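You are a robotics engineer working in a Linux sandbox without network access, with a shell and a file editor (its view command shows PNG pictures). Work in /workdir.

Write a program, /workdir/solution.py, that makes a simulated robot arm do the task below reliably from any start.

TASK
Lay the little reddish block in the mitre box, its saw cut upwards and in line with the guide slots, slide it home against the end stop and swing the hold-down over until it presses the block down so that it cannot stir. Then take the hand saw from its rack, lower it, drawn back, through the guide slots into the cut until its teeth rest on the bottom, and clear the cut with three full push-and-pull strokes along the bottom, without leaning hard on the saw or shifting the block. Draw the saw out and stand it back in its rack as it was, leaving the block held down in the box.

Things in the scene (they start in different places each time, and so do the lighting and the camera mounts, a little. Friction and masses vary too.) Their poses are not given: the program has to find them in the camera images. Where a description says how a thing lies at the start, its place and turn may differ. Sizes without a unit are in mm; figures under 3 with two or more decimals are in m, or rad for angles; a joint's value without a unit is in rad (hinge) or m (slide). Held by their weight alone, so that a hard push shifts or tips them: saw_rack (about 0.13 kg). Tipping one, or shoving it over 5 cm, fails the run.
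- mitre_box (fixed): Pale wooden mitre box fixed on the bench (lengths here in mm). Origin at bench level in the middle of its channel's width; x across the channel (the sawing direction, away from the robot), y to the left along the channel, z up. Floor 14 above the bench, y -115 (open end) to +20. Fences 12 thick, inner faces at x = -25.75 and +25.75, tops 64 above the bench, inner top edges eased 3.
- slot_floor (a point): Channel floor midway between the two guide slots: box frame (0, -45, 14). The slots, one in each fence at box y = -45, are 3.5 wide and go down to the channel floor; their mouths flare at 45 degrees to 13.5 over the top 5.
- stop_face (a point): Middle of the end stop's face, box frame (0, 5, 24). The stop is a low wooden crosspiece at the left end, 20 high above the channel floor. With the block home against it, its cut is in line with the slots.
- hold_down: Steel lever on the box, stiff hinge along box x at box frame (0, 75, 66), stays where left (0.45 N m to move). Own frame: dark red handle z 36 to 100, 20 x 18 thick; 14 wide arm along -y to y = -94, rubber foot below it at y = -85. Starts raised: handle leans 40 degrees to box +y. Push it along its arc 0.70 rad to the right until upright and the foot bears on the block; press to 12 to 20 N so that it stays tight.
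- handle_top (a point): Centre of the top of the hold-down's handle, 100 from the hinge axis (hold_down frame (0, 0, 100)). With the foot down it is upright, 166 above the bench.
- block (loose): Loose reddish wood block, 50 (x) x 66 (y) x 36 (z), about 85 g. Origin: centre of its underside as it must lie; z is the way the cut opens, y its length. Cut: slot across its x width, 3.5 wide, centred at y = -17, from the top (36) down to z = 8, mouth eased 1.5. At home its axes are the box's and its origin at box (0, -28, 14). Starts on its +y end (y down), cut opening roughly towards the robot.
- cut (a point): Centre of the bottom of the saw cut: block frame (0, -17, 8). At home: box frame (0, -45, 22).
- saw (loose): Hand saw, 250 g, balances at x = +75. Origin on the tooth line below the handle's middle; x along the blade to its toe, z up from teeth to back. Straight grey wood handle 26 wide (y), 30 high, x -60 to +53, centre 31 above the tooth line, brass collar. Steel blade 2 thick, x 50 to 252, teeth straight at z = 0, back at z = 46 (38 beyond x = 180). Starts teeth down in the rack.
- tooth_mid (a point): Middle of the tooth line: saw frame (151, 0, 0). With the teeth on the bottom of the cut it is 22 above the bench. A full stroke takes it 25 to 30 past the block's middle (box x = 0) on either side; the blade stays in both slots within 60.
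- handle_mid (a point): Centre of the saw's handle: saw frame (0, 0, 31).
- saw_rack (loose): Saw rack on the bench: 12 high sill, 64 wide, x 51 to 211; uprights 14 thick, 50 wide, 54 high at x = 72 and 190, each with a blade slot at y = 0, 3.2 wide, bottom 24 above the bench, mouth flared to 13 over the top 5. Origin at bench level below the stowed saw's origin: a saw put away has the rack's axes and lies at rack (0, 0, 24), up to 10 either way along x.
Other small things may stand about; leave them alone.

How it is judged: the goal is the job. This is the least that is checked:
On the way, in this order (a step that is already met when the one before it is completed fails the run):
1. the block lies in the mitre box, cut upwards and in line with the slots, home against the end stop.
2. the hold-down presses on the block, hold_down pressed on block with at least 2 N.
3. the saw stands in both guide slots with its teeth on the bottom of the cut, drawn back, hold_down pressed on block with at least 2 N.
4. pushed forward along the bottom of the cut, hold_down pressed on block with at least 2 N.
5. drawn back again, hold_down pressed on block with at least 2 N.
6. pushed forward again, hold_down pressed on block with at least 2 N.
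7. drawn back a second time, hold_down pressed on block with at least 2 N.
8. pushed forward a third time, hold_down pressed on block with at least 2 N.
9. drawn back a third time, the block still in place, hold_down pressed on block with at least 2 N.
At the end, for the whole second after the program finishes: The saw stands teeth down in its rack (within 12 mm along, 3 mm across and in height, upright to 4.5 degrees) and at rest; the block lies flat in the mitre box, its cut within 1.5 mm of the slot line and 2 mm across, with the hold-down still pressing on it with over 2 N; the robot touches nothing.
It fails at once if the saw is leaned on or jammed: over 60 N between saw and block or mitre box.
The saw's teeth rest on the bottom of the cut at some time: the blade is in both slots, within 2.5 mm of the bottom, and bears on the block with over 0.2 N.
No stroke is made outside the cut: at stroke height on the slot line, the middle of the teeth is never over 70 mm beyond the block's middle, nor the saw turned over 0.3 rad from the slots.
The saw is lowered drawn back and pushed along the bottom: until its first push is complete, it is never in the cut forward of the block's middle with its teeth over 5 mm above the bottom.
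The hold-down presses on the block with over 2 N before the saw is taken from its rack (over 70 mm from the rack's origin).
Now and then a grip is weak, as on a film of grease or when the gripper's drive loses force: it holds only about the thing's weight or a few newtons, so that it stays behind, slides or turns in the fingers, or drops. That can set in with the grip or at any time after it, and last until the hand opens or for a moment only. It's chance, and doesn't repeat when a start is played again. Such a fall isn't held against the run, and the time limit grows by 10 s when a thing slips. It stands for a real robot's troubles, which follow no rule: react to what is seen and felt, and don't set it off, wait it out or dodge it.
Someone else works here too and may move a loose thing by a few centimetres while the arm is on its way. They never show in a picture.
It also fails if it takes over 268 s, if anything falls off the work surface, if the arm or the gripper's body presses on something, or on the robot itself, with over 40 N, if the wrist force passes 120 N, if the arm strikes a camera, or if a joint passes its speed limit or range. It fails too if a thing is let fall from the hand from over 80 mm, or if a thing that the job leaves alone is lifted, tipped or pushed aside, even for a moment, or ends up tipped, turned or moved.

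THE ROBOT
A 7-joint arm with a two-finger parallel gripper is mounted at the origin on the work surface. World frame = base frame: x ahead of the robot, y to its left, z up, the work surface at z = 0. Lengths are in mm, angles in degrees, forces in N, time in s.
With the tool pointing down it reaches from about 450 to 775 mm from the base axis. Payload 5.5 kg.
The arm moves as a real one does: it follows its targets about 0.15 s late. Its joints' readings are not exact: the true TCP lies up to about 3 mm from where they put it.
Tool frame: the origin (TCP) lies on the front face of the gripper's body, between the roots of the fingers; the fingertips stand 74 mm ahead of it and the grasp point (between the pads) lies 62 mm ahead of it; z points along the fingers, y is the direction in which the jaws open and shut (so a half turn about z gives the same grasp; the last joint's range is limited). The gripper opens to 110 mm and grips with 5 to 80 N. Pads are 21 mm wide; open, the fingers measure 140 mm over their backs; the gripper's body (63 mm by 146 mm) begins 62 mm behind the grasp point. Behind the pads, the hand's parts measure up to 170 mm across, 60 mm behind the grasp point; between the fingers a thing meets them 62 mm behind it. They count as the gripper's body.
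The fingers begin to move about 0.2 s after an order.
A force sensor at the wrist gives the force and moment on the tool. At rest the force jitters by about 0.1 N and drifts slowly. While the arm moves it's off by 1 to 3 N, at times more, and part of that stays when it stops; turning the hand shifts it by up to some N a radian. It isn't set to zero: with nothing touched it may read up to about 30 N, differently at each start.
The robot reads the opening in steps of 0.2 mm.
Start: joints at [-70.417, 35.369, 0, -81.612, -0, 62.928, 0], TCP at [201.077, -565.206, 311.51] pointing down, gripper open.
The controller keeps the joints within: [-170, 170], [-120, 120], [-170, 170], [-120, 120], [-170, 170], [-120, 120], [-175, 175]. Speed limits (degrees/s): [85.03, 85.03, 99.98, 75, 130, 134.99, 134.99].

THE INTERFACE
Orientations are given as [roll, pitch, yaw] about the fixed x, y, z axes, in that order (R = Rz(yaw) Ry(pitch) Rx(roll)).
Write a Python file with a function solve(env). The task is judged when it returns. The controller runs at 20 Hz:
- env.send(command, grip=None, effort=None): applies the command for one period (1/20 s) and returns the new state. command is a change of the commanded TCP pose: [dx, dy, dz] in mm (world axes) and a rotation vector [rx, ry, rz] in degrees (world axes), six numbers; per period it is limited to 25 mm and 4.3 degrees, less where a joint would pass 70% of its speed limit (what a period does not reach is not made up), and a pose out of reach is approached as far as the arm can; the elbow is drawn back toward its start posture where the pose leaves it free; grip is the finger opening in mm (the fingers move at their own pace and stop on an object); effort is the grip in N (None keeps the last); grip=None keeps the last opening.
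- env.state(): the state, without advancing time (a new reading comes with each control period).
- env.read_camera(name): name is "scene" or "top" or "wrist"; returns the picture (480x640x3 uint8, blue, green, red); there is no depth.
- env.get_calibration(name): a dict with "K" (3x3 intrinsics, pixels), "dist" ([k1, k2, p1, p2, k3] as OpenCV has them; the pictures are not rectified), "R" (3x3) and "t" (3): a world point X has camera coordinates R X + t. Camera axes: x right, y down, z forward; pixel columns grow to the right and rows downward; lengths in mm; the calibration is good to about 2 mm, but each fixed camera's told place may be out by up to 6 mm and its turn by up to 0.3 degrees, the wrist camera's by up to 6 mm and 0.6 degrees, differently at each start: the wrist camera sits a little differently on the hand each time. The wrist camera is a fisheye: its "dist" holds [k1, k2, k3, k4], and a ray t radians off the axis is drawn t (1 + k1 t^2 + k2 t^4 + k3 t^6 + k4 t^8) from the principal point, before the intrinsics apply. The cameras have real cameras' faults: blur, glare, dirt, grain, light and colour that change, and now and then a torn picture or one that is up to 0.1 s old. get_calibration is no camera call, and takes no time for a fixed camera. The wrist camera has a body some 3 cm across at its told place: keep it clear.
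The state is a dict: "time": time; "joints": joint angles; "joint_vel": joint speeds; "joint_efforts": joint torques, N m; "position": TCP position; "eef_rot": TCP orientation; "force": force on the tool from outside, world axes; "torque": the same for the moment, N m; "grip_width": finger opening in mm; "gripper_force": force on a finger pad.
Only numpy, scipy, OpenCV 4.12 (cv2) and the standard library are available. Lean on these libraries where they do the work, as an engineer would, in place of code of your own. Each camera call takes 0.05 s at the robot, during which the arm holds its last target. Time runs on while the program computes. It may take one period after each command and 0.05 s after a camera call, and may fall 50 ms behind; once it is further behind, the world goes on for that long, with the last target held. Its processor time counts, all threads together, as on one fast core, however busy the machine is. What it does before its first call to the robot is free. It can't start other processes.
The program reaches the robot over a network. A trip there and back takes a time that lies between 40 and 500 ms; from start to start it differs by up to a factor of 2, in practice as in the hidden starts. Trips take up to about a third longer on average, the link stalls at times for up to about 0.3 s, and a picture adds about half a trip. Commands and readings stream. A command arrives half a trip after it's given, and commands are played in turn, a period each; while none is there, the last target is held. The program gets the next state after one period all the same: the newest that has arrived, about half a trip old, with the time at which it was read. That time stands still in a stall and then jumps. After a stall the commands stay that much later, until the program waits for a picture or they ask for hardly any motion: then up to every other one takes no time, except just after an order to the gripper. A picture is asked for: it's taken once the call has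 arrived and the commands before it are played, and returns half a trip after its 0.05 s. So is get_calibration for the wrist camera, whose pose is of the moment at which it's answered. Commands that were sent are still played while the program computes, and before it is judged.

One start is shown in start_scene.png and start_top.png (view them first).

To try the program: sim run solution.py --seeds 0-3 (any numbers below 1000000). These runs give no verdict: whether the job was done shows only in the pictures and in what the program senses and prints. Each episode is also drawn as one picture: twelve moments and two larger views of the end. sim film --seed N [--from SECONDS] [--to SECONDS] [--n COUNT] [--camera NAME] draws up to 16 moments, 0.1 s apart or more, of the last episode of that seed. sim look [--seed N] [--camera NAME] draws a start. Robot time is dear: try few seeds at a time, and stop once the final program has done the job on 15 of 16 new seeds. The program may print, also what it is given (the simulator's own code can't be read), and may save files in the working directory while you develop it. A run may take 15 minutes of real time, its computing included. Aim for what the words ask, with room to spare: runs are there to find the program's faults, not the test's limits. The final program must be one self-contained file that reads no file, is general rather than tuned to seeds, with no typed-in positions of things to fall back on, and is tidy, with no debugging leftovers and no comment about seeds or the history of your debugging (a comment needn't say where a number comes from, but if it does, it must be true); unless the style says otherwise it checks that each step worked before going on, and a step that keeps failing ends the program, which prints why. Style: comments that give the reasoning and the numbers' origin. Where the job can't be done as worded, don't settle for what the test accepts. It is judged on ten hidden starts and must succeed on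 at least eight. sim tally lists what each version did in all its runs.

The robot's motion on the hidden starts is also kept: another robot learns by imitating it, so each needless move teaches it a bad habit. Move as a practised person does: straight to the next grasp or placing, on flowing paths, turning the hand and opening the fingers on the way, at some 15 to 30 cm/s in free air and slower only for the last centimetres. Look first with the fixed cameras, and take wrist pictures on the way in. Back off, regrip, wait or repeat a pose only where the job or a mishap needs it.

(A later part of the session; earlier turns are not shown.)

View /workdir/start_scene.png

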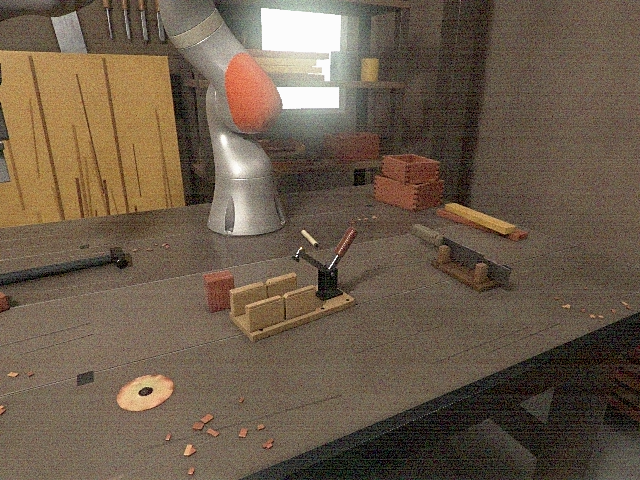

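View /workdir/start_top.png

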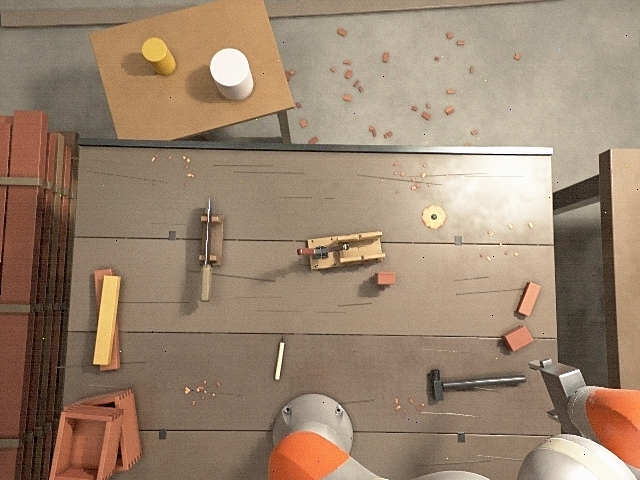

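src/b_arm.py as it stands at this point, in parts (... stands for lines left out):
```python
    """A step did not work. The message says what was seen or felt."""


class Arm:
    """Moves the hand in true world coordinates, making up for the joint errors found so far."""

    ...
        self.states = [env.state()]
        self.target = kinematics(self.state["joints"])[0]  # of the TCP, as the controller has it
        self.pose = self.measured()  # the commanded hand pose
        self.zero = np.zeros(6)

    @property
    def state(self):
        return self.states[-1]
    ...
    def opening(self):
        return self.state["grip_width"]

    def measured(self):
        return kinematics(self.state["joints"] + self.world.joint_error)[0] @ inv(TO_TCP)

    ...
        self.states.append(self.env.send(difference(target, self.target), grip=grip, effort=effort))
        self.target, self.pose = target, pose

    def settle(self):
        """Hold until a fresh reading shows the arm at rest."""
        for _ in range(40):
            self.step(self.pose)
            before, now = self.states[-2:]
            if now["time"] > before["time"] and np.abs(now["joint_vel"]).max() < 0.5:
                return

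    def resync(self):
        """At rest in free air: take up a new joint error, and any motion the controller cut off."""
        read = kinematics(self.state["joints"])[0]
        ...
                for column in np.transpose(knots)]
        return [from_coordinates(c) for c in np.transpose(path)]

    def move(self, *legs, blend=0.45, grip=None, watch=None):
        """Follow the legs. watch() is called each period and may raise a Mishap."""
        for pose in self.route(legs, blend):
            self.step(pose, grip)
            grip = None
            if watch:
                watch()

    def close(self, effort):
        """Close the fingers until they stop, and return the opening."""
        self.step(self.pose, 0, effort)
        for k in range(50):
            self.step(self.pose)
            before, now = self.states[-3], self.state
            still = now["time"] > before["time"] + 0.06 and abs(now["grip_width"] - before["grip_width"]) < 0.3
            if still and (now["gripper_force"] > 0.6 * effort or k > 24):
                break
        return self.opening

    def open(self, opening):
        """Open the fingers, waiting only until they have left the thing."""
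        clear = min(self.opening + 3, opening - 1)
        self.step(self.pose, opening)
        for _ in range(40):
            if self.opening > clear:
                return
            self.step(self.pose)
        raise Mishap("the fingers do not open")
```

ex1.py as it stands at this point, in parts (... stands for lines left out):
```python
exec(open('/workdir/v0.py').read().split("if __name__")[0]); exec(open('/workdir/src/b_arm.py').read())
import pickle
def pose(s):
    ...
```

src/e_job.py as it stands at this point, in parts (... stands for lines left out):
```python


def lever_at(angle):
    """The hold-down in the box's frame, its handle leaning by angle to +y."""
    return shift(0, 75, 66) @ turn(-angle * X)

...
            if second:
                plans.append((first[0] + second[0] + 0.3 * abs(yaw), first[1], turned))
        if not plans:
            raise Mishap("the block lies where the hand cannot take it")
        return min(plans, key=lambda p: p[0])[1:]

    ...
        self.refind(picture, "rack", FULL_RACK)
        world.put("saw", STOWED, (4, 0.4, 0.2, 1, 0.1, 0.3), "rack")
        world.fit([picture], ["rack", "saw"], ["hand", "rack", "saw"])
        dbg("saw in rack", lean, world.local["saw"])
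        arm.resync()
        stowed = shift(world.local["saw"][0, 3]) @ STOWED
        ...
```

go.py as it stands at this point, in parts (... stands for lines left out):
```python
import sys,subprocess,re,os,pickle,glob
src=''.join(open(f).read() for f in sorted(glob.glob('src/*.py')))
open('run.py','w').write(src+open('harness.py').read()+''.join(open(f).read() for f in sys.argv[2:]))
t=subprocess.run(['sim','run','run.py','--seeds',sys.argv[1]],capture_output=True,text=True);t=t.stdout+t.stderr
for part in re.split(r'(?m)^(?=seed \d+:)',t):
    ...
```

```bash
cd /workdir; cat > ed.py <<'E'
class Ed:
    def __init__(s,f): s.f='/workdir/'+f;s.t=open(s.f).read()
    def r(s,a,b):
        assert s.t.count(a)==1,(s.t.count(a),a);s.t=s.t.replace(a,b);return s
    def span(s,a,b,n):
        i=s.t.index(a);j=s.t.index(b,i) if b else len(s.t);s.t=s.t[:i]+n+s.t[j:];return s
    def w(s): open(s.f,'w').write(s.t)
E
python3 - <<'E'
from ed import Ed
e=Ed('src/c_shapes.py')
e.r("piece=10.0, bulk=()):","piece=10.0, bulk=(), rounded=False):")
e.r('''give no edges."""
        self.planes = [np.unique(ConvexHull(c).equations.round(6), axis=0) for c in (*solids, *bulk)]''','''give no edges.
        A rounded shape's blunt edges show only where they make its outline."""
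        self.solids = (*solids, *bulk)
        self.planes = [np.unique(ConvexHull(c).equations.round(6), axis=0) for c in self.solids]''')
e.r("normals[real]\n","normals[real]\n        self.blunt = rounded & (cos[real, 0] > 0.5)\n")
e.r("(-85, 85), (-70, 0))","(-85, 85), (-45, 0))")
e.span("LEVER = Shape","BLOCK = Shape",'''LEVER = Shape([cuboid((-6, 6), (-5, 5), (4, 36)),  # shank, measured
               cuboid((-7, 7), (-94, 5), (-6, 4))],  # the arm's height is measured
              bulk=[cuboid((-10, 10), (-9, 9), (36, 100)),
                    cuboid((-9, 9), (-94, -76), (-16, 12))])  # foot and its screw, roughly
''')
e.span("SAW_SOLIDS = [","              cuboid((50, 180)",'''SAW_SOLIDS = [np.vstack([handle_section(-58, 13, 15, 3), handle_section(39, 13, 15, 3),
                         handle_section(52, 8, 11, 3)]),  # the handle's rounding is measured,
              cuboid((34.8, 37), (-13.7, 13.7), (15.3, 46.7)),  # and so is the brass collar
''')
e.r("SAW, RACK = Shape(SAW_SOLIDS), Shape(RACK_SOLIDS)","SAW, RACK = Shape(SAW_SOLIDS, piece=6.0, rounded=True), Shape(RACK_SOLIDS, piece=8.0)")
e.r("for s in SAW_SOLIDS])","for s in SAW_SOLIDS], rounded=True)").w()

e=Ed('src/d_vision.py')
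e.r('''shape.mids).max(axis=1) > 0
        i = np.flatnonzero(facing)[::every]''','''shape.mids) > 0
        i = np.flatnonzero(facing.any(axis=1) & ~(shape.blunt & facing.all(axis=1)))[::every]''')
e.r('''    def match(self''','''    def blank(self, picture, name):
        """Wipe a thing's own edges from the picture, so that searches cannot lock on to them."""
        for corners in self.shapes[name].solids:
            outline = cv2.convexHull(np.int32(self.project(picture, apply(self.pose(name), corners))))
            for image in (picture.edges, picture.spread_edges):
                cv2.fillConvexPoly(image, outline, (0, 0))
                cv2.polylines(image, [outline], True, (0, 0), 5)

    def match(self''')
e.r('''        points, _, spans = self.edges_in(picture, shape, pose, screens, 3 if coarse else 1)
''','''        points, pixels, spans = self.edges_in(picture, shape, pose, screens, 3 if coarse else 1)
        if not coarse:
            points, spans = points[picture.shows(pixels)], spans[picture.shows(pixels)]
''')
e.r('''        column, row = np.clip(pixels, 0, np.array(picture.valid.shape[::-1]) - 1).astype(int).T
        keep = (picture.valid[row, column] > 0) & (norm(spans) > 1.5)''','''        keep = picture.shows(pixels) & (norm(spans) > 1.5)''')
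e.r('''(0, 0), 1.3)
''','''(0, 0), 1.3)

    def shows(self, pixels):
        column, row = np.clip(pixels, 0, np.array(self.valid.shape[::-1]) - 1).astype(int).T
        return self.valid[row, column] > 0
''')
e.span("    def best_match","    def measure",'''    def best_match(self, pictures, shape, poses, offsets=np.zeros((1, 3)), **how):
        """The best (score, pose) among the poses, each shifted by each of the offsets."""
        found = []
        for pose in poses:
            scores = np.mean([self.match(p, shape, pose, offsets, **how) for p in pictures], axis=0)
            found.append((scores.max(), shift(*offsets[scores.argmax()]) @ pose))
        return best(found)

    def cut_evidence(self, picture, block):
        """Positive if a dark line shows where this pose of the block has its cut, else negative."""
        eye, evidence = self.pose(picture.camera)[:3, 3], 0.0
        for normal, a, b in ((Z, (-20, -17, 36), (20, -17, 36)), (X, (25, -17, 10), (25, -17, 34)),
                             (-X, (-25, -17, 10), (-25, -17, 34))):
            line = apply(block, np.linspace(a, b, 9))
            if (eye - line[4]) @ block[:3, :3] @ normal > 0.25 * norm(eye - line[4]):
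                pixels = self.project(picture, np.stack([line + d * block[:3, 1] for d in (-7, -1, 0, 1, 7)]))
                seen = picture.shows(pixels[2])
                for name in ("hand", "box", "lever"):
                    back = inv(self.pose(name))
                    seen &= ~self.shapes[name].hides(apply(back, line), apply(back, eye))
                light = sample(picture.lab, pixels)[..., 0] + 5
                darker = 1 - light[1:4].min(axis=0) / light[[0, 4]].min(axis=0)
                evidence += np.sum((np.clip(darker, 0, 0.2) - 0.1)[seen])
        return evidence

''')
e.r("seen, offsets, [0], coarse=coarse)","[seen], offsets, coarse=coarse)")
e.r("class Lens:",'''def swivelled(pose, point, angles, axis=Z):
    """The pose turned by each of the angles about a world axis through one of its own points."""
    centre = apply(pose, point)
    return [shift(*centre) @ turn(angle * axis) @ shift(*-centre) @ pose for angle in angles]


def best(scored):
    return max(scored, key=lambda item: item[0])


class Lens:''').w()

e=Ed('src/b_arm.py')
e.span("    def settle","    def resync",'''    def hold(self, periods):
        for _ in range(periods):
            self.step(self.pose)

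    def settle(self):
        """Hold until the hand is read to move at under 12 mm/s. That news is a network trip old,
        so by then the hand is at rest."""
        self.hold(4)
        for _ in range(30):
            J = kinematics(self.state["joints"])[1]
            if norm(J @ self.state["joint_vel"] * (1, 1, 1, 3, 3, 3)) < 12:
                return
            self.hold(1)

''')
e.r("        self.zero = np.zeros(6)\n","        self.zero = np.zeros(6)\n        self.way_out = []  # legs that free the hand; they are joined to the start of the next move\n")
e.span("    def move(","    def close",'''    def move(self, *legs, blend=0.45, grip=None, watch=None):
        """Follow the legs, setting the fingers half way. watch() may stop it with a Mishap."""
        poses, self.way_out = self.route([*self.way_out, *legs], blend), []
        for i, pose in enumerate(poses):
            self.step(pose, grip if i == len(poses) // 2 else None)
            if watch:
                watch()

    def guard(self):
        """A watch for moves that should meet no more than the few N of the sensor's errors."""
        if norm(self.wrench()[:3]) > 15:
            raise Mishap("the hand met something unexpected")

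    def press(self, pose_at, against, force, enough, limit):
        """Creep along pose_at(mm) until the push against the direction is enough; return the mm.

        Force readings come up to 0.6 s after the command, and the arm gives some 11 N per mm
        (both measured). So the advance within any 0.6 s is kept to what, even at 14 N/mm,
        would only just bring the push up to force.
        """
        travel = [0.0] * 12
        while travel[-1] < limit and len(travel) < 400:
            felt = -self.wrench()[:3] @ against
            if felt > enough:
                return travel[-1]
            allowed = (force - felt) / 14
            travel.append(travel[-1] + np.clip(allowed - (travel[-1] - travel[-12]), 0, allowed / 10))
            self.step(pose_at(travel[-1]))
        return None

''')
e.r('''            self.step(self.pose)
            before, now = self.states[-3]''','''            self.hold(1)
            before, now = self.states[-3]''')
e.r('''            self.step(self.pose)
        raise''','''            self.hold(1)
        raise''').w()
E
cat > src/e_job.py <<'E'

# ---------------------------------------------------------------- the job

FAST = 280.0  # mm/s in free air
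HOME = shift(0, -28, 14)  # the block in the box's frame
BLOCK_SIZE = np.array([50.0, 66, 36])
BLOCK_MIDDLE = 18 * Z
STANDING = turn(90 * Z) @ turn(-90 * X)  # the block on its +y end, the cut towards the robot
STROKE = 27.5  # the middle of the 25 to 30 asked for
SAW_LOAD = 3.5  # N on the teeth: clear of the sensor's errors, and at 9 the saw turns in the grip
HINGED = (0.1, 0.1, 0.1, 2, 0.1, 0.1)  # doubt about the hold-down in the box's frame
SLOTTED = (4, 0.4, 0.2, 1, 0.1, 0.3)  # doubt about the saw in the rack's frame

# Spheres (x, y, z from the grasp point; radius) for the gripper's body, the camera and the wrist.
HAND_SPHERES = [(x, y, z, 0) for x in (-32, 0, 32) for y in range(-80, 81, 16) for z in (-60, -130)]
HAND_SPHERES += [(-70, 22, -126, 24), (0, 0, -190, 55), (0, 0, -270, 80)]


def raised(pose, height):
    return shift(z=height) @ pose


def between(A, B, share):
    return from_coordinates((1 - share) * coordinates(A) + share * coordinates(B))


def angle_between(A, B):
    return norm(coordinates(A)[3:] - coordinates(B)[3:])


def fingertips(hand):
    return apply(hand, [(-10.5, 0, 12), (10.5, 0, 12)])


def lever_at(angle):
    """The hold-down in the box's frame, its handle leaning by angle to +y."""
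    return shift(0, 75, 66) @ turn(-angle * X)


def beyond(value, play):
    """The part of a reading that exceeds the play either way."""
    return value - np.clip(value, -play, play)


def require(condition, complaint):
    if not condition:
        raise Mishap(complaint)


class Workshop:
    """The arm, the cameras and what they have shown: what both halves of the job share."""

    def __init__(self, env):
        self.env, self.world, self.lenses = env, World(), {}
        self.arm = Arm(env, self.world)
        self.world.set_hand(self.arm.state["joints"], self.arm.opening)
        for camera in ("scene", "top", "wrist"):
            calibration = env.get_calibration(camera)
            self.lenses[camera] = Lens(calibration)
            view = shift(*calibration["t"])
            view[:3, :3] = calibration["R"]
            # The doubts are half of the largest errors that the calibrations may have.
            if camera == "wrist":
                self.world.put(camera, inv(view @ self.world.pose("hand")), [3] * 3 + [0.3] * 3, "hand")
            else:
                self.world.put(camera, inv(view), [3] * 3 + [0.15] * 3)
        self.mount_found = False

    def picture(self, camera):
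        return Picture(camera, self.lenses[camera], self.env.read_camera(camera))

    def overview(self):
        """Both fixed cameras: glare can blind either, and either can have a thing hidden."""
        return [self.picture("scene"), self.picture("top")]

    def look(self):
        """A wrist picture, taken at rest because its age is not known."""
        self.arm.settle()
        picture = self.picture("wrist")
        self.arm.states.append(self.env.state())
        self.world.set_hand(self.arm.state["joints"], self.arm.opening)
        if not self.mount_found:
            self.world.find_wrist_mount(picture)
            self.mount_found = True
        return picture

    def search_bench(self, pictures, shape, rest, yaws):
        """The best (score, pose) anywhere on the bench ahead of the robot and in its reach."""
        match, middle = self.world.best_match, shape.mids.mean(axis=0)
        rough = [match(pictures, shape, [pose], grid(126, 7), coarse=True)
                 for x in (425, 675) for y in range(-500, 501, 250)
                 for pose in swivelled(shift(x, y) @ rest, middle, yaws)]
        rough.sort(key=lambda found: -found[0])
        finer = np.linspace(-0.6, 0.6, 5) * yaws.step
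        return best(match(pictures, shape, swivelled(pose, middle, finer), grid(10, 2)) for _, pose in rough[:8])

    def survey(self):
        world, pictures = self.world, self.overview()
        for name, shape, rest, yaws in (("box", BOX, np.eye(4), range(-15, 16, 5)),
                                        ("rack", FULL_RACK, np.eye(4), range(-16, 17, 4)),
                                        ("block", BLOCK, resting(STANDING, (0, 0)), range(-75, 76, 15))):
            score, pose = self.search_bench(pictures, shape, rest, yaws)
            dbg(name, score, pose[:2, 3], yaw_of(pose[:3, 0]))
            require(score > 0.17, f"the fixed cameras do not show the {name}")
            world.lay(name, pose)
        world.put("lever", lever_at(40), HINGED, "box")
        world.put("saw", STOWED, SLOTTED, "rack")
        things = ("box", "lever", "block", "rack", "saw")
        world.fit(pictures, things, things, reach=3)

    def refind(self, picture, name, shape, screens=("hand",)):
        """Find a loose thing again in a wrist picture; return how far it is from where it was."""
        world, was, middle = self.world, self.world.pose(name), shape.mids.mean(axis=0)
        for screen in screens:
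            world.blank(picture, screen)

        def near(pose, radius):
            return world.best_match([picture], shape, swivelled(pose, middle, range(-3, 4)),
                                    grid(radius, 0.7), screens=screens)

        def wide(pictures, step):
            return world.best_match(pictures, shape, swivelled(was, middle, range(-24, 25, 4)),
                                    grid(66, step), coarse=True, screens=screens)[1]

        unmoved, elsewhere = near(was, 10), near(wide([picture], 1.5), 4)
        score, pose = unmoved
        if score < max(0.2, 0.85 * elsewhere[0]):  # it seems to have been moved: ask all cameras
            fixed = self.overview()
            _, score, pose = best((s + world.best_match(fixed, shape, [p], grid(4, 1), screens=screens)[0], s, p)
                                  for s, p in (unmoved, elsewhere, near(wide(fixed, 3), 10)))
        dbg("refind", name, unmoved[0], elsewhere[0], score, difference(pose, was)[[0, 1, 5]])
        require(score > 0.15, f"the wrist camera does not show the {name}")
        world.lay(name, pose)
        return norm(apply(pose, middle) - apply(was, middle))

    def find_in_hand(self, name, pictures, angles):
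        """The pose of a thing that may have slid and turned between the pads."""
        world = self.world
        hand, pose = world.pose("hand") @ inv(TO_TCP), world.pose(name)
        for turns, offsets in ((angles, grid(24, 1)), (np.linspace(-0.6, 0.6, 7) * angles.step, grid(2, 0.4))):
            poses = swivelled(pose, apply(inv(pose), hand[:3, 3]), turns, hand[:3, 1])
            _, pose = world.best_match(pictures, world.shapes[name], poses,
                                       offsets[:, [0, 2, 1]] @ hand[:3, :3].T, screens=["hand"])
        dbg("in hand", name, _, inv(world.pose(name)) @ pose)
        return pose

    def holding(self, name, grasp):
        """Note a thing as gripped. The pads fix it across the jaws, but not in their own plane."""
        across = np.abs(grasp[:3, 1])
        self.world.put(name, inv(grasp @ TO_TCP), np.r_[1.5 - 1.35 * across, 0.2 + 0.8 * across], "hand")

    def grasp_on(self, name):
        """The hand pose in the frame of the thing it holds."""
        return inv(TO_TCP @ self.world.local[name])

    def has_room(self, hand, opening=None):
        """Whether the arm reaches the pose with 8 mm to spare from bench and box (4 at the
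        fingertips, which are left out if no opening is given)."""
        if not within_reach(hand):
            return False
        tips = [(x, y * (opening / 2 + d), 12, -4)
                for x in (-10, 10) for y in (-1, 1) for d in (-10, 3, 15)] if opening else []
        spheres = np.array(HAND_SPHERES + tips, float)
        points = apply(hand, spheres[:, :3])
        gaps = [self.world.shapes[n].distance(apply(inv(self.world.pose(n)), points)) for n in ("box", "lever")]
        return (np.min([points[:, 2], *gaps], axis=0) - spheres[:, 3]).min() > 8

E
cat > src/f_block.py <<'E'

# ---------------------------------------------------------------- first half: the block

BLOCK_TURNS = [turn(r) for r in Rotation.create_group("O").as_rotvec(degrees=True)]  # onto any face


def resting(pose, place, level=0.0):
    """The block turned as in pose, lying at the level with its middle over place."""
    centre = np.r_[place[:2], level + np.abs(pose[2, :3]) @ BLOCK_SIZE / 2]
    return shift(*centre - apply(pose, BLOCK_MIDDLE)) @ pose


def laying_grasp(slope):
    """The hand in the block's frame, pointing along it and down by slope.

    The channel has no room for fingers beside the block, and one end of the block stands on the
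    bench. So the pads take its sides at the very rear: it can then be lowered with its middle
    well inside the channel's open end while the fingers stay outside, and be pushed from there.
    """
    return shift(0, -25, 21) @ turn((90 - slope) * X) @ turn(-90 * Z) @ DOWN


def top_grasps(block, leans, depth):
    """Grasps (in its frame) on a resting block, depth below its top, by either pair of sides."""
    level_axis = block[:3, np.argmin(np.abs(block[2, :3]))]
    point = apply(block, BLOCK_MIDDLE) + (np.abs(block[2, :3]) @ BLOCK_SIZE / 2 - depth) * Z
    return [inv(block) @ shift(*point) @ turn((yaw_of(level_axis) + quarter) * Z) @ turn(lean * Y) @ DOWN
            for quarter in (0, 90, 180, 270) for lean in leans]


def width_in(grasp):
    return np.abs(grasp[:3, 1]) @ BLOCK_SIZE


def turns_needed(block):
    """Quarter turns on the bench before a laying grasp is possible."""
    up = block[2, :3]
    return 0 if up[2] > 0.7 or up[1] < -0.7 else 1


class Clamping:
    """Lays the block in the box, slides it home and presses the hold-down on it."""

    def __init__(self, shop):
        self.shop, self.arm, self.world = shop, shop.arm, shop.world
        self.free_place = apply(self.world.pose("block"), BLOCK_MIDDLE)  # known to have room for it

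    def attempt(self):
        if not self.in_channel():
            self.take_block()
            self.lay_block()
        else:
            self.get_behind_block()
        self.slide_home()
        self.swing_hold_down()

    def in_box(self):
        return inv(self.world.pose("box")) @ self.world.pose("block")

    def in_channel(self):
        off = difference(self.in_box(), HOME)
        return abs(off[0]) < 3 and -86 < off[1] < 3 and abs(off[2]) < 3 and norm(off[3:]) < 5

    def laying_pose(self, grasp):
        """The block as far up the channel as leaves the fingers 3 mm short of the fences."""
        return self.world.pose("box") @ shift(0, -118 - fingertips(grasp)[:, 1].max(), 14)

    def layings(self):
        """(grasp, goal) pairs that lay the block in. Below 35 degrees the wrist camera, which is
        then underneath, nears the bench; a far box takes a steep hand to keep the wrist in reach."""
        pairs = [(g, self.laying_pose(g)) for g in map(laying_grasp, range(35, 81, 5))]
        return [(g, goal) for g, goal in pairs if self.shop.has_room(goal @ g)]

    def plan(self):
        """The next (grasp, goal, whether the goal is in the box) with the least turning."""
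        room, block, layings = self.shop.has_room, self.world.pose("block"), self.layings()
        middle = apply(block, BLOCK_MIDDLE)
        if BOX.distance(apply(self.in_box(), BLOCK_MIDDLE)) > 45:
            self.free_place = middle
        # Standing in the channel, it shows only 16 mm above the fences.
        depth = 8 if middle[2] < 40 else -1

        def cheapest(start, hand, pairs):
            rated = [(0.5 * angle_between(hand, start @ g) + angle_between(start @ g, goal @ g)
                      + max(0, norm(wrist_of(goal @ g)) - 785), g, goal)  # shun a stretched arm
                     for g, goal in pairs if within_reach(start @ g)]
            for cost, g, goal in sorted(rated, key=lambda item: item[0]):
                if room(start @ g, width_in(g) + 24) and room(goal @ g):
                    return cost, g, goal
            return None

        def onward(start):
            if not turns_needed(start):
                return layings
            rolled = [(g, start @ turn(angle * g[:3, 1])) for g in top_grasps(start, (-45, 45), 8)
                      for angle in (-90, 90)]
            return [(g, resting(turn(yaw * Z) @ pose, self.free_place)) for g, pose in rolled
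                    if not turns_needed(pose) and (pose @ g)[2, 2] < 0 for yaw in range(0, 360, 45)]

        direct = depth > 0 and cheapest(block, self.arm.pose, onward(block))
        if direct:
            return direct[1], direct[2], not turns_needed(block)
        # Near the robot the elbow cannot fold enough for a hand that leans outwards. The block
        # is then first turned where it stands, so that the hand can lean across the arm.
        grasps = [g for g in top_grasps(block, (-15, 0, 15), depth) if turns_needed(block) or g[0, 1] > 0.7]
        if not any(within_reach(block @ g) for g in grasps):
            grasps = top_grasps(block, (-30, 0, 30), depth)
        plans = []
        for yaw in range(-165, 181, 15):
            turned = resting(turn(yaw * Z) @ block, self.free_place)
            if any(within_reach(turned @ g) for g, _ in onward(turned)):
                first = cheapest(block, self.arm.pose, [(g, turned) for g in grasps])
                second = first and cheapest(turned, turned @ first[1], onward(turned))
                if second:
                    plans.append((-1.3 * first[0] - second[0], first[1], turned, False))
        require(plans, "the block lies where the hand cannot take it")
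        return best(plans)[1:]

    def approach(self):
        """Stop with the fingertips 40 above the block for a picture, and go down round it."""
        shop, arm, world = self.shop, self.arm, self.world
        plan = self.plan()
        for _ in range(3):
            arm.move((raised(world.pose("block") @ plan[0], 60), FAST), grip=width_in(plan[0]) + 24, blend=0.6)
            picture = shop.look()
            shifted = shop.refind(picture, "block", BLOCK)
            world.fit([picture], ["block"], ["hand", "box"])
            arm.resync()
            plan = self.plan()
            hand = world.pose("block") @ plan[0]
            if shifted < 25 and arm.opening > width_in(plan[0]) + 15:  # else it was partly hidden
                break
        aside = norm(difference(raised(hand, 60), arm.pose)) > 15
        arm.move(*[(raised(hand, 55), FAST)] * int(aside), (raised(hand, 28), 160), (hand, 80), blend=0.35)
        return plan

    def check_held(self):
        require(self.arm.opening > 30, "the block has slipped from the fingers")

    def take_block(self):
        """Get the block into a laying grasp."""
        arm, world = self.arm, self.world
        grasp, goal, last = self.approach()
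        for _ in range(4):
            dbg("grasp", coordinates(arm.pose), last)
            require(abs(arm.close(45) - width_in(grasp)) < 2.5, "the fingers did not close squarely on the block")
            self.shop.holding("block", grasp)
            if last:
                return
            hand = goal @ grasp
            upright_turn = norm(difference(goal, arm.pose @ inv(grasp))[3:5]) < 5
            lift = 6 if upright_turn and norm(hand[:3, 3] - arm.pose[:3, 3]) < 5 else 75
            arm.move((raised(arm.pose, lift), 150), (raised(hand, lift), FAST), (raised(hand, 6), 120),
                     (raised(hand, 0.4), 30), blend=0.3, watch=self.check_held)
            arm.open(width_in(grasp) + 16)
            world.lay("block", goal)
            grasp, goal, last = self.plan()
            if (world.pose("block") @ grasp)[:3, 1] @ hand[:3, 1] > 0.99 and upright_turn:
                arm.move((world.pose("block") @ grasp, 80), blend=0.35)  # same sides: only lean over
            else:
                arm.way_out = [(raised(hand, 80), 200)]
                grasp, goal, last = self.approach()
        raise Mishap("the block could not be turned to suit")

    def lay_block(self):
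        shop, arm, world = self.shop, self.arm, self.world
        grasp = shop.grasp_on("block")
        lifted, over = raised(arm.pose, 25), raised(self.laying_pose(grasp) @ grasp, 75)
        midway = between(lifted, over, 0.5)
        # The block hangs up to 62 below the grasp point as it turns, and the fences are 64 high.
        arm.move((lifted, 150), (raised(midway, 142 - midway[2, 3]), FAST), (over, FAST), watch=self.check_held)

        picture = shop.look()
        self.check_held()
        score, _ = world.best_match([picture], BLOCK, [world.pose("block")], grid(1, 0.5, 3), screens=["hand"])
        dbg("held", score)
        if score < 0.6:
            pose = shop.find_in_hand("block", [picture, shop.picture("scene")], range(-120, 121, 4))
            shop.holding("block", inv(pose) @ world.pose("hand") @ inv(TO_TCP))
        screens = ["hand", "block", "lever"]
        score, box = world.best_match([picture], BOX, swivelled(world.pose("box"), -80 * Y, (-1, 0, 1)),
                                      grid(12, 0.7), screens=screens)
        dbg("box", score, difference(box, world.pose("box"))[[0, 1, 5]])
        require(score > 0.15, "the wrist camera does not show the box")
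        world.fit([picture], ["box", "block", "hand"], screens, starts={"box": box})
        arm.resync()
        dbg("inhand", difference(shop.grasp_on("block"), grasp))
        grasp, box = shop.grasp_on("block"), world.pose("box")
        laid = self.laying_pose(grasp)
        hand = laid @ grasp
        require((inv(box) @ laid)[1, 3] > -112 and shop.has_room(hand), "the block has shifted in the fingers")

        # Slowly past the eased edges, giving way to either fence.
        arm.tare()
        give = 0.0
        for pose in arm.route([(raised(hand, h), speed) for h, speed in ((55, 120), (44, 30), (5, 80), (0.3, 25))], 0.3):
            give += 0.008 * beyond(arm.wrench()[:3] @ box[:3, 0], 2.5)
            arm.step(shift(*give * box[:3, 0]) @ pose)
            arm.guard()
            self.check_held()
        arm.step(arm.pose, 62)
        picture = shop.look()  # while the fingers open: the push that follows is blind
        score, _ = world.best_match([picture], BLOCK, [laid], grid(2, 0.5, 3), screens=["hand", "box"])
        dbg("laid", give, score, difference(_, laid)[:3], arm.opening)
        world.lay("block", laid)
        require(score > 0.35 and arm.opening > 53, "the block does not lie flat in the channel")
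        arm.move((self.pusher(self.in_box()[1, 3] - 39), 120), blend=0.3)
        arm.step(arm.pose, 6)
        arm.hold(3)

    def pusher(self, y, hand=None):
        """The hand, turned as it is, with its fingertips at the box's y and 6 above the floor."""
        box = self.world.pose("box")
        local = inv(box) @ (self.arm.pose if hand is None else hand)
        tips = fingertips(local)
        return box @ shift(-local[0, 3], y - tips[:, 1].max(), 20 - tips[:, 2].min()) @ local

    def get_behind_block(self):
        """For a block that came to lie in the channel, the right way round, by a mishap."""
        grasp, goal = self.layings()[-1]
        behind = self.pusher(self.in_box()[1, 3] - 43, goal @ grasp)
        self.arm.move((raised(behind, 130), FAST), (raised(behind, 55), FAST), (behind, 60), grip=6)
        self.arm.settle()

    def slide_home(self):
        arm, hand, along = self.arm, self.arm.pose, self.world.pose("box")[:3, 1]
        arm.tare()
        # At home the block's rear is at y = -61.
        touch = min(self.in_box()[1, 3] - 31, -64)
        arm.move((self.pusher(touch), 40), (self.pusher(-63), 100), blend=0.35, watch=arm.guard)
        travel = arm.press(lambda d: self.pusher(d - 63, hand), along, force=16, enough=4, limit=6)
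        dbg("home", travel, fingertips(inv(self.world.pose("box")) @ arm.measured())[:, 1].max())
        # Straight back first: rising at once, the fingers would lift the block's rear.
        arm.way_out = [(self.pusher(-72), 50), (raised(self.pusher(-80), 60), FAST)]
        require(travel is not None, "the end stop was not felt through the block")
        self.world.put("block", HOME, (0.5, 1, 0.1, 0.1, 0.1, 0.5), "box")

    def swing_hold_down(self):
        shop, arm, world = self.shop, self.arm, self.world

        def pusher(angle, gap=0.0):
            """The hand, open by 60, with its left pad behind the top 16 mm of the handle."""
            corner = apply(lever_at(angle), (0, 9, 100))
            return world.pose("box") @ shift(0, corner[1] - 30 + gap, corner[2] - 4) @ DOWN

        above = raised(pusher(40, 10), 42)
        apex = between(arm.pose, above, 0.6)
        apex[:3, 3] = apply(world.pose("box"), (0, -25, 190))  # over the raised foot, 145 high
        arm.move((apex, FAST), (above, FAST), grip=60)
        picture, screens = shop.look(), ["hand", "lever", "box", "block"]
        world.fit([picture], ["box", "lever", "block", "hand"], screens, reach=6)
        arm.resync()
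        dbg("lever", world.local["lever"][2, 1], difference(self.in_box(), HOME), world.cut_evidence(picture, world.pose("block")))
        require(abs(difference(self.in_box(), HOME)[1]) < 2, "the block is not seen to be home")

        arm.tare()
        arm.move((pusher(40, 8), 160), (pusher(40), 50), *[(pusher(a), 80) for a in range(35, -1, -5)], blend=0.35)
        # One mm at the handle's top is 0.57 degrees. 15.5 to 17.5 N are inside the 12 to 20 asked for.
        travel = arm.press(lambda d: pusher(-0.57 * d), -world.pose("box")[:3, 1], force=18, enough=15.5, limit=9)
        dbg("pressed", travel, arm.wrench()[:3] @ world.pose("box")[:3, :3])
        arm.way_out = [(pusher(0, 8), 50), (raised(pusher(0, 12), 38), 200)]
        world.put("lever", lever_at(0), HINGED, "box")
        if travel is None:
            raise GivingUp("the hold-down went past upright without meeting the block")

    def recover(self):
        """Put the block down if it is still held, then find out where and how it lies."""
        shop, arm, world = self.shop, self.arm, self.world
        if not arm.way_out:
            back = -6 * np.r_[arm.pose[:2, 2], 0]  # off whatever the fingers were advancing on
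            arm.way_out = [(shift(*back) @ raised(arm.measured(), 3), 150)]
        held = world.parent["block"] == "hand" and abs(arm.opening - width_in(shop.grasp_on("block"))) < 2.5
        if not held and arm.state["gripper_force"] > 3 and arm.opening > 30:
            arm.open(min(arm.opening + 12, 110))
        arm.move((raised(arm.pose, max(0, 160 - arm.pose[2, 3])), 150))
        picture = shop.look()
        arm.resync()
        if held and arm.opening > 30:
            self.put_down(shop.find_in_hand("block", [picture, shop.picture("scene")], range(-120, 121, 4)))
        else:
            self.find_fallen_block()

    def put_down(self, block):
        arm, world = self.arm, self.world
        grasp = inv(block) @ world.pose("hand") @ inv(TO_TCP)
        goals = [resting(turn(yaw * Z) @ face, self.free_place) for face in BLOCK_TURNS for yaw in (0, 30, 60)]
        # A weak grip cannot turn it against its weight, so the face that hangs lowest goes down.
        rated = [(500 * goal[2, :3] @ block[2, :3] - angle_between(arm.pose, goal @ grasp), goal)
                 for goal in goals if self.shop.has_room(goal @ grasp, width_in(grasp))]
        if not rated:
            raise GivingUp("the block hangs in the fingers so that it cannot be put down")
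        goal = best(rated)[1]
        hand = goal @ grasp
        arm.move((raised(hand, 100), 200), (raised(hand, 15), 150), (raised(hand, 1), 25))
        arm.open(width_in(grasp) + 24)
        arm.way_out = [(raised(hand, 60), 200)]
        world.lay("block", goal)

    def find_fallen_block(self):
        shop, arm, world = self.shop, self.arm, self.world
        box, pictures = world.pose("box"), shop.overview()
        for picture in pictures:
            world.blank(picture, "hand")
        faces, screens = (np.eye(4), turn(90 * X), turn(90 * Y)), ["hand", "box", "lever"]
        on_floor = [box @ resting(turn(yaw * Z) @ face, (x, y), 14) for face in faces for yaw in (0, 90)
                    for x in (-6, 0, 6) for y in range(-114, -20, 3)
                    if abs(x) + np.abs((turn(yaw * Z) @ face)[0, :3]) @ BLOCK_SIZE / 2 < 25.5]
        found = [world.best_match(pictures, BLOCK, on_floor, screens=screens)]
        for picture in pictures:
            for name in ("box", "lever", "rack", "saw"):
                world.blank(picture, name)
        found += [shop.search_bench(pictures, BLOCK, resting(face, (0, 0)), range(0, 180, 15)) for face in faces]
        dbg("fallen", *[x for f in found for x in (f[0], apply(f[1], BLOCK_MIDDLE))])
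        score, pose = best(found[1:])
        in_box = score < 0.33  # the fences hide a block in the channel from the fixed cameras
        middle = apply(box, (0, -85, 30)) if in_box else apply(pose, BLOCK_MIDDLE)

        # The cut shows on three faces only, so look from the left and from the right.
        heading = turn(yaw_of(middle) * Z)
        spot = heading @ shift(np.clip(norm(middle[:2]) - 20, 440, 740), 0, 190)
        views = []
        for side in (-1, 1) if arm.pose[1, 3] < middle[1] else (1, -1):
            arm.move((spot @ shift(y=side * (50 if in_box else 110)) @ turn(-12 * side * X) @ DOWN, FAST), grip=100)
            picture = shop.look()
            arm.resync()
            world.blank(picture, "hand")
            poses = swivelled(pose, BLOCK_MIDDLE, range(-8, 9, 2))
            if in_box and not views:
                poses = on_floor
            score, pose = world.best_match([picture], BLOCK, poses, grid(3 if in_box else 10, 1), screens=screens)
            require(score > 0.3, "the block is not to be seen lying flat on the bench or in the channel")
            # The four half turns that leave its outline as it is.
            alike = [pose @ shift(*BLOCK_MIDDLE) @ turn(180 * axis) @ shift(*-BLOCK_MIDDLE) for axis in (0 * X, X, Y, Z)]
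            views.append([world.cut_evidence(picture, p) for p in alike])
            dbg("view", score, np.array(views[-1]))
        views += [[0.5 * world.cut_evidence(picture, p) for p in alike] for picture in pictures]
        world.lay("block", alike[np.argmax(np.sum(views, axis=0))])
        dbg("lies", np.array(views[2:]).ravel(), world.pose("block")[2, :3], self.in_box())

E
cat > src/g_saw.py <<'E'

# ---------------------------------------------------------------- second half: the saw

SENSOR = -177 * Z  # from the grasp point; found from the ratio of moment to force in a push


class Sawing:
    """Takes the saw, clears the cut and stands the saw back in its rack."""

    def __init__(self, shop):
        self.shop, self.arm, self.world = shop, shop.arm, shop.world
        self.place = "rack"  # what the blade is in or on: "rack", "cut", "bench" or "air"
        self.strokes_left = 3
        self.stowed = None  # how it stood in the rack's frame
        self.seat = None  # the hand's pose with the saw resting at self.place

    def attempt(self):
        if self.world.parent["saw"] != "hand":
            if self.place == "rack" and not self.strokes_left:
                self.check_stowed()
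                return
            self.take()
        if self.strokes_left:
            if self.place != "cut":
                self.carry(self.in_cut(-STROKE, 90))
                self.check_in_hand("cut")
            self.saw()
        self.stow()
        self.check_stowed()

    def in_cut(self, x, z=22.0):
        """The saw on the slot line, the middle of its teeth at the box's x and z."""
        return self.world.pose("box") @ shift(x - 151, -45, z)

    def in_rack(self):
        return self.world.pose("rack") @ (STOWED if self.stowed is None else self.stowed)

    def hand_for(self, saw):
        return saw @ self.shop.grasp_on("saw")

    def choose_grasp(self):
        """On the handle just behind the collar, nearest to where the saw balances. The hand leans
        over the blade only as far as it takes to reach a box or rack that is near the robot."""
        for lean in range(0, 41, 2):
            grasp = shift(20, 0, 31) @ turn(lean * Y) @ DOWN
            if all(within_reach(p @ grasp) for p in (self.world.pose("saw"), self.in_cut(-STROKE), self.in_rack())):
                return grasp
        raise GivingUp("the saw's handle is out of reach")

    def see_in_rack(self, picture):
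        world = self.world
        shifted = self.shop.refind(picture, "rack", FULL_RACK)
        _, rack = world.best_match([picture], RACK, [world.pose("rack")], self.along(world.pose("rack"), 8), screens=["hand"])
        _, saw = world.best_match([picture], SAW, [rack @ STOWED], self.along(rack, 14), screens=["hand"])
        world.put("saw", inv(rack) @ saw, SLOTTED, "rack")
        world.fit([picture], ["rack", "saw"], ["hand", "rack", "saw"], reach=4, starts={"rack": rack})
        dbg("saw in rack", _, world.local["saw"])
        return shifted

    @staticmethod
    def along(pose, radius):
        return np.outer(np.arange(-radius, radius + 0.1, 0.5), pose[:3, 0])

    def take(self):
        shop, arm, world = self.shop, self.arm, self.world
        for _ in range(3):
            over = raised(world.pose("saw") @ self.choose_grasp(), 70)
            arm.move(*self.over_lever(over, 200, 60), (over, FAST), grip=60)
            picture, shifted = shop.look(), 0.0
            if self.place == "rack":
                shifted = self.see_in_rack(picture)
            else:
                world.fit([picture], ["saw"], ["hand", "box", "block"])
            arm.resync()
            if shifted < 25:
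                break
        if self.place == "rack" and self.stowed is None:
            self.stowed = shift(np.clip(world.local["saw"][0, 3], -6, 6)) @ STOWED
        # The saw leans a little within its slots; the grip stands it upright.
        saw, grasp = world.pose("saw"), self.choose_grasp()
        self.seat = saw @ turn(-np.degrees(saw[2, 1]) * X) @ grasp
        arm.tare()
        aside = norm(difference(raised(self.seat, 70), arm.pose)) > 12
        arm.move(*[(raised(self.seat, 62), FAST)] * int(aside), (raised(self.seat, 35), 160), (self.seat, 80),
                 blend=0.35, watch=arm.guard)
        self.grip(grasp)

    def grip(self, grasp):
        require(abs(self.arm.close(80) - 26) < 2, "the fingers did not close on the saw's handle")
        dbg("gripped", coordinates(self.arm.pose), self.arm.wrench())
        self.shop.holding("saw", grasp)

    def check_held(self):
        require(self.arm.opening > 22, "the saw has slipped from the fingers")

    def over_lever(self, goal, height, margin):
        """Legs that take the hand at this height past the hold-down's handle, if it is in the way."""
        start = self.arm.way_out[-1][0] if self.arm.way_out else self.arm.pose
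        a, b = apply(inv(self.world.pose("box")), [start[:3, 3], goal[:3, 3]])[:, 1]
        shares = sorted((y - a) / (b - a) for y in (75 - margin, 75 + margin) if min(a, b) < y < max(a, b))
        return [(raised(p, height - p[2, 3]), FAST) for p in (between(start, goal, s) for s in shares)]

    def carry(self, goal):
        """Draw the saw straight up until its teeth are 75 high, and take it to goal."""
        arm, seat = self.arm, self.arm.pose
        teeth = (seat @ inv(self.shop.grasp_on("saw")))[2, 3]
        checked = self.place == "air"

        def watch():
            # Lifted, the saw's weight pulls its toe down with 0.13 N m (250 g, 55 from the grip).
            # If the moment does not come, the toe has stayed behind. The first 25 mm are slow
            # enough for that news to arrive while the blade is still in its slots.
            nonlocal checked
            self.check_held()
            risen = arm.measured()[2, 3] - seat[2, 3]
            if risen > 5 and not checked:
                checked = True
                dbg("weight", arm.wrench(3)[2], arm.wrench(3)[3:] @ seat[:3, 1])
                require(arm.wrench()[3:] @ seat[:3, 1] > self.hanging_moment - 0.08, "the saw turns in the fingers")
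            if risen > 25:
                self.place = "air"

        arm.way_out = [(raised(seat, 25), 50), (raised(seat, 75 - teeth), 200)] if teeth < 50 else []
        hand = self.hand_for(goal)
        arm.move(*self.over_lever(hand, 222, 40), (hand, FAST), watch=watch)  # teeth 25 over the handle

    def check_in_hand(self, target):
        """Over the cut or the rack: see how the saw sits in the fingers and where the slots are."""
        shop, arm, world = self.shop, self.arm, self.world
        picture, grasp = shop.look(), shop.grasp_on("saw")
        self.check_held()
        score, pose = world.best_match([picture], SAW, [world.pose("saw")], grid(1, 0.5, 3), screens=["hand"])
        if score < 0.5:
            pose = shop.find_in_hand("saw", [picture, shop.picture("scene")], range(-12, 61, 2))
            require(norm(difference(pose, world.pose("saw"))[3:]) < 3, "the saw has turned in the fingers")
            shop.holding("saw", inv(pose) @ world.pose("hand") @ inv(TO_TCP))
        if target == "rack":
            shop.refind(picture, "rack", RACK, ["hand", "saw"])
            world.fit([picture], ["rack", "saw", "hand"], ["hand", "saw"], reach=4)
        else:
            world.fit([picture], ["box", "saw", "hand"], ["hand", "saw", "lever", "block"])
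        dbg("hover", score, difference(shop.grasp_on("saw"), grasp), difference(self.hand_for(self.in_rack() if target == "rack" else self.in_cut(-STROKE)), arm.measured()))
        arm.resync()
        arm.tare()
        self.hanging_moment = 0.0

    def saw(self):
        """Lower the saw, drawn back, on to the bottom of the cut and make the strokes."""
        arm, axes, grasp = self.arm, self.world.pose("box")[:3, :3], self.shop.grasp_on("saw")
        sensor = apply(grasp, SENSOR)
        give = 0.0

        def follow(pose):
            """One period, giving way to the slots' sides. Returns the load on the teeth, as the
            mean of what force and moment say: their errors are largely independent."""
            nonlocal give
            force, moment = arm.wrench().reshape(2, 3) @ axes
            give += 0.012 * beyond(force[1], 1.5)
            arm.step(shift(*give * axes[:, 1]) @ pose)
            self.check_held()
            require(norm(force) < 20, "the saw jams")
            lever = (151 - sensor[0]) / 1000
            weight = 2.45 if self.hanging_moment else 0.0
            moments.append((self.hanging_moment - moment[1]) / lever)
            return (force[2] + weight + moments[-1] - sensor[2] / 1000 * force[0] / lever) / 2

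        moments = []
        heights = ((69, 110), (45, 30), (23.5, 45)) if self.place == "air" else ((26, 30), (23.5, 30))
        self.place = "cut"
        for pose in arm.route([(self.in_cut(-STROKE, z) @ grasp, speed) for z, speed in heights], 0.3):
            load = follow(pose)
        z = 23.5
        while follow(self.in_cut(-STROKE, z) @ grasp) < 1.3:
            z -= 0.07  # 1.4 mm/s: what is sent before the touch is known adds some 3 N
            require(z > 18, "the teeth do not meet the bottom of the cut")
        touched = (arm.measured() @ inv(grasp))[2, 3]
        dbg("bottom", z, touched, give)
        require(touched < 24.5, "the saw is held up above the bottom of the cut")

        # Strokes of 2 s; the arm's lag takes 3% off their length, which the command adds.
        while self.strokes_left:
            moments = []
            for phase in np.linspace(0, 2 * np.pi, 41)[1:]:
                load = follow(self.in_cut(-1.03 * STROKE * np.cos(phase), z) @ grasp)
                z += 0.007 * (load - SAW_LOAD)
                require(z > touched - 3.5, "the saw gives way in the fingers")
            # Friction cancels over push and pull. A saw that only rests by its weight shows 1 N.
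            dbg("stroke", np.mean(moments), z, give)
            require(np.mean(moments) > 1.6, "the teeth do not bear on the bottom of the cut")
            self.strokes_left -= 1
        arm.hold(3)

    def stow(self):
        arm = self.arm
        self.carry(raised(self.in_rack(), 60))
        self.check_in_hand("rack")
        if norm(difference(self.hand_for(raised(self.in_rack(), 60)), arm.pose)) > 10:  # it was moved
            self.carry(raised(self.in_rack(), 60))
            self.check_in_hand("rack")
        self.place, self.seat = "rack", self.hand_for(self.in_rack())

        def watch():
            self.check_held()
            if arm.wrench()[2] > 5 and arm.measured()[2, 3] > self.seat[2, 3] + 5:
                self.place = "air"
                raise Mishap("the blade missed the rack's slots")

        arm.move(*[(raised(self.seat, h), speed) for h, speed in ((35, 110), (22, 30), (4, 60), (0.3, 20))],
                 blend=0.3, watch=watch)
        self.let_go()

    def let_go(self):
        self.arm.open(60)
        self.arm.way_out = [(raised(self.arm.pose, 45), 200)]
        self.world.lay("saw", self.in_rack() if self.place == "rack" else self.in_cut(-STROKE))

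    def check_stowed(self):
        self.arm.move((raised(self.in_rack() @ self.choose_grasp(), 80), FAST))
        picture = self.shop.look()
        self.see_in_rack(picture)
        score, _ = self.world.best_match([picture], SAW, [self.world.pose("saw")], screens=["hand", "rack"])
        dbg("end", score)
        require(score > 0.25 and abs(self.world.local["saw"][0, 3]) < 10, "the saw does not stand in its rack")

    def recover(self):
        raise GivingUp("no recovery yet")

E
python3 - <<'E'
from ed import Ed
e=Ed('src/g_saw.py')
e.r('''        self.shop.holding("saw", grasp)

''','''        self.shop.holding("saw", grasp)
        self.hanging_moment = 0.135

''').w()
Ed('src/b_arm.py').r('''class Arm:''','''class GivingUp(Exception):
    """The job cannot go on. The message says why."""


class Arm:''').w()
t=open('harness.py').read().replace('Job','Workshop');open('harness.py','w').write(t)
E
cat > src/h_main.py <<'E'

# ---------------------------------------------------------------- the whole job


def persist(what, attempt, recover=None, tries=4):
    """Attempt a step; after a mishap, take stock and try again."""
    for done in range(tries):
        try:
            if done and recover:
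                recover()
            attempt()
            return
        except Mishap as mishap:
            print(f"{what}: {mishap}")
    raise GivingUp(f"{what} failed {tries} times")


def solve(env):
    shop = Workshop(env)
    try:
        persist("finding the things", shop.survey)
        for what, part in (("clamping the block", Clamping(shop)), ("sawing", Sawing(shop))):
            persist(what, part.attempt, part.recover)
    except GivingUp as reason:
        print(f"Stopped: {reason}.")
        return
    print("Done: the block is held down, the cut has had three strokes and the saw is in its rack.")
E
time python3 go.py 0-3
```

```text

seed 0: ran (37.29 s, 1.46 s of it while the program computed)
  peaks (forces smoothed over 0.04 s; joint_speed as a share of its limit): {'wrist_N': 50.64, 'joint_speed': 0.56}
  printed:
    data/t_544880.pkl
     1.2 box 0.49 [648.37 -67.1 ] -8.0
     1.4 rack 0.3 [462.4  327.29] 5.2
     1.5 block 0.45 [ 442.39 -296.72] 60.0
     4.3 refind block 0.84 0.85 0.84 [-8.59  1.12 -1.  ]
     5.3 grasp [ 419.73 -285.85   57.99   -0.     -0.    -33.81] False
     9.0 grasp [ 419.93 -282.86   58.    -34.92    2.33  -93.81] True
     12.8 held 0.75
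     12.8 box 0.36 [ 4.9 -1.4  0. ]
     12.9 inhand [ 0.02 -0.81  1.5  -0.32  0.    0.  ]
     15.0 laid 0.0 0.67 [-0.5  0.5 -0.5] 61.81
     18.4 home 2.45 -61.21
     21.5 lever -0.67 [ 0.   -0.77  0.01 -0.   -0.   -0.02] 0.7
     25.3 pressed 2.25 [ 0.98 15.71 -1.33]
     29.6 refind rack 0.48 0.66 0.66 [-14.19  -3.97   1.  ]
     29.6 saw in rack 0.67 [ 0.66 -0.2  23.99 -0.76  0.    0.11]
     31.5 gripped [476.47 321.91  55.     0.    -0.01   4.32] [-0.08 -0.92  1.12 -0.18  0.02 -0.03]
     32.3 weight -3.13 0.16
     35.9 in hand saw 0.05 [ 15.88   0.    13.52   0.   -12.    -0.  ]
     35.9 PRINT sawing: the saw has turned in the fingers
     35.9 PRINT Stopped: no recovery yet.
seed 1: ran (55.98 s, 1.28 s of it while the program computed)
  peaks (forces smoothed over 0.04 s; joint_speed as a share of its limit): {'wrist_N': 20.11, 'joint_speed': 0.57}
  printed:
    data/t_538964.pkl
     1.5 box 0.41 [627.88 -49.06] 6.5
     1.7 rack 0.29 [406.11 205.69] -2.8
     1.8 block 0.5 [ 421.76 -293.04] 81.0
     4.9 refind block 0.76 0.76 0.76 [-3.45 -0.72  2.  ]
     5.8 grasp [ 401.28 -290.58   58.01   -0.     -0.     -3.39] False
     10.4 grasp [ 398.34 -291.18   58.     15.09  -73.46   11.61] True
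     15.5 held 0.75
     15.5 box 0.72 [ 2.82 -2.28  1.  ]
     15.5 inhand [ 0.02  0.46  0.14 -0.33  0.01  0.01]
     18.0 laid 0.0 0.66 [ 0.5 -1.   2. ] 62.02
     21.7 home 3.09 -60.94
     24.9 lever -0.65 [-0.   -0.32  0.01 -0.01  0.    0.02] 0.7
     28.3 pressed 1.53 [ 4.13 15.66 -2.23]
     31.3 refind rack 0.6 0.61 0.6 [ 0.62 -5.18  1.  ]
     31.3 saw in rack 0.57 [ 0.8   0.03 23.99 -1.58 -0.   -0.03]
     33.1 gripped [433.   190.19  54.97  -0.    -0.01  -1.96] [-0.52 -0.76  1.53 -0.13  0.   -0.02]
     33.9 weight -2.74 0.15
     36.7 hover 0.84 [ 0.27  0.1   0.08 -0.02 -0.17  0.03] [  0.49  -0.1  -67.74   0.02  -0.23   0.03]
     40.9 bottom 20.21 21.01 0.0
     42.9 stroke 1.74 20.96 0.0
     44.9 stroke 2.02 20.93 0.0
     46.9 stroke 1.96 20.92 0.0
     47.8 weight -0.16 0.08
     50.6 refind rack 0.59 0.59 0.59 [0. 0. 0.]
     50.6 hover 0.74 [ 0.15  0.03  0.19 -0.01 -0.16 -0.  ] [  0.47   0.18 -59.82  -0.01  -0.17  -0.01]
     54.5 refind rack 0.66 0.66 0.66 [0.7 0.  0. ]
     54.5 saw in rack 0.67 [ 1.34 -0.08 23.99 -0.48 -0.    0.1 ]
     54.5 end 0.7
     54.5 PRINT Done: the block is held down, the cut has had three strokes and the saw is in its rack.
seed 2: ran (42.45 s, 1.23 s of it while the program computed)
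  peaks (forces smoothed over 0.04 s; joint_speed as a share of its limit): {'wrist_N': 20.1, 'joint_speed': 0.57}; upsets: ['block was moved 19 mm at 3.4 s']
  printed:
    data/t_545068.pkl
     1.2 box 0.57 [ 671.2  -121.07] -7.0
     1.4 rack 0.4 [431.94 399.38] -8.0
     1.5 block 0.62 [ 489.67 -199.46] 100.5
     5.5 refind block 0.25 0.8 0.8 [ 14.93 -13.17   1.  ]
     6.5 grasp [ 483.29 -214.07   58.      0.     -0.     11.73] False
     9.9 grasp [ 480.61 -215.42   58.     20.24  -40.19   26.73] True
     14.0 held 0.71
     14.0 box 0.66 [-1.4 -2.1  0. ]
     14.0 inhand [ 0.03 -0.18  1.25  0.24  0.01  0.03]
     16.1 laid 0.0 0.4 [-1.   1.  -0.5] 61.81
     20.0 home 3.44 -60.46
     23.1 lever -0.67 [ 0.   -0.45  0.    0.   -0.   -0.03] 0.7
     26.3 pressed 1.18 [ 4.46 15.56 -2.45]
     30.1 refind rack 0.72 0.71 0.72 [ 5.6 -7.   0. ]
     30.1 saw in rack 0.76 [-2.46 -0.17 24.    1.    0.    0.06]
     32.0 gripped [453.23 391.99  54.96   0.     0.01  -7.56] [-0.15  0.08  0.21 -0.05  0.01  0.01]
     32.8 weight -3.36 0.17
     36.2 hover 0.78 [-0.67  0.17 -0.32 -0.16  0.22  0.12] [ -0.9    0.19 -68.34  -0.14   0.27   0.12]
     38.8 bottom 22.38 23.07 0.0
     40.8 stroke 1.31 22.31 0.0
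     40.8 PRINT sawing: the teeth do not bear on the bottom of the cut
     40.8 PRINT Stopped: no recovery yet.
seed 3: ran (49.59 s, 1.36 s of it while the program computed)
  peaks (forces smoothed over 0.04 s; joint_speed as a share of its limit): {'wrist_N': 19.99, 'joint_speed': 0.56}; upsets: ['block was moved 25 mm at 2.8 s']
  printed:
    data/t_522794.pkl
seed 0 drawn, picture: /workdir/pics/film_32_0.png
seed 1 drawn, picture: /workdir/pics/film_32_1.png
seed 2 drawn, picture: /workdir/pics/film_32_2.png
seed 3 drawn, picture: /workdir/pics/film_32_3.png
4 run
     1.1 box 0.66 [709.74 -16.  ] 1.5
     1.3 rack 0.4 [427.6  174.71] -6.4
     1.4 block 0.74 [ 598.89 -354.97] 96.0
     4.5 refind block 0.25 0.13 0.25 [ 6.3   7.38 -3.  ]
     5.4 grasp [ 582.25 -347.21   58.     -2.9   -54.92   -3.03] True
     9.5 held 0.13
     10.0 in hand block 0.27 [  0.     5.01  -3.26 -18.4   -0.    -0.  ]
     10.0 box 0.72 [ 2.1  -1.38 -1.  ]
     10.0 inhand [ -0.   -11.21  -7.35  18.39  -0.    -0.  ]
     10.0 PRINT clamping the block: the block has shifted in the fingers
     12.0 in hand block 0.81 [-0.   -9.14 24.8  19.2  -0.    0.  ]
     17.5 refind block 0.9 0.9 0.9 [ 0.  -0.7  0. ]
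     18.3 grasp [ 585.6  -345.04   58.    -55.     -0.06  -89.94] True
     21.8 held 0.88
     21.8 box 0.77 [ 1.4   0.72 -1.  ]
     21.8 inhand [ 0.03  0.49 -0.06 -0.13  0.02  0.01]
     23.9 laid 0.0 0.77 [ 0.  -1.5 -1.5] 61.81
     27.4 home 2.7 -61.12
     30.4 lever -0.65 [-0.   -0.08  0.   -0.01 -0.    0.  ] 0.6
     34.4 pressed 1.98 [ 2.05 15.56 -0.43]
     37.3 refind rack 0.76 0.76 0.76 [0.7 0.7 0. ]
     37.3 saw in rack 0.85 [ 3.37 -0.05 23.97 -1.54  0.    0.04]
     39.0 gripped [447.44 173.59  54.94  -0.    -0.    -6.08] [ 0.08 -0.87  1.34 -0.17  0.03 -0.04]
     39.8 weight -2.79 0.15
     42.2 hover 0.81 [-0.07  0.05  0.12  0.03 -0.2   0.06] [ -0.03  -0.14 -67.83   0.06  -0.23  -0.01]
     46.1 bottom 20.56 21.06 0.0
     48.1 stroke 0.89 20.99 0.0
     48.1 PRINT sawing: the teeth do not bear on the bottom of the cut
     48.1 PRINT Stopped: no recovery yet.

real	0m48.324s
user	0m0.423s
sys	0m0.042s
```

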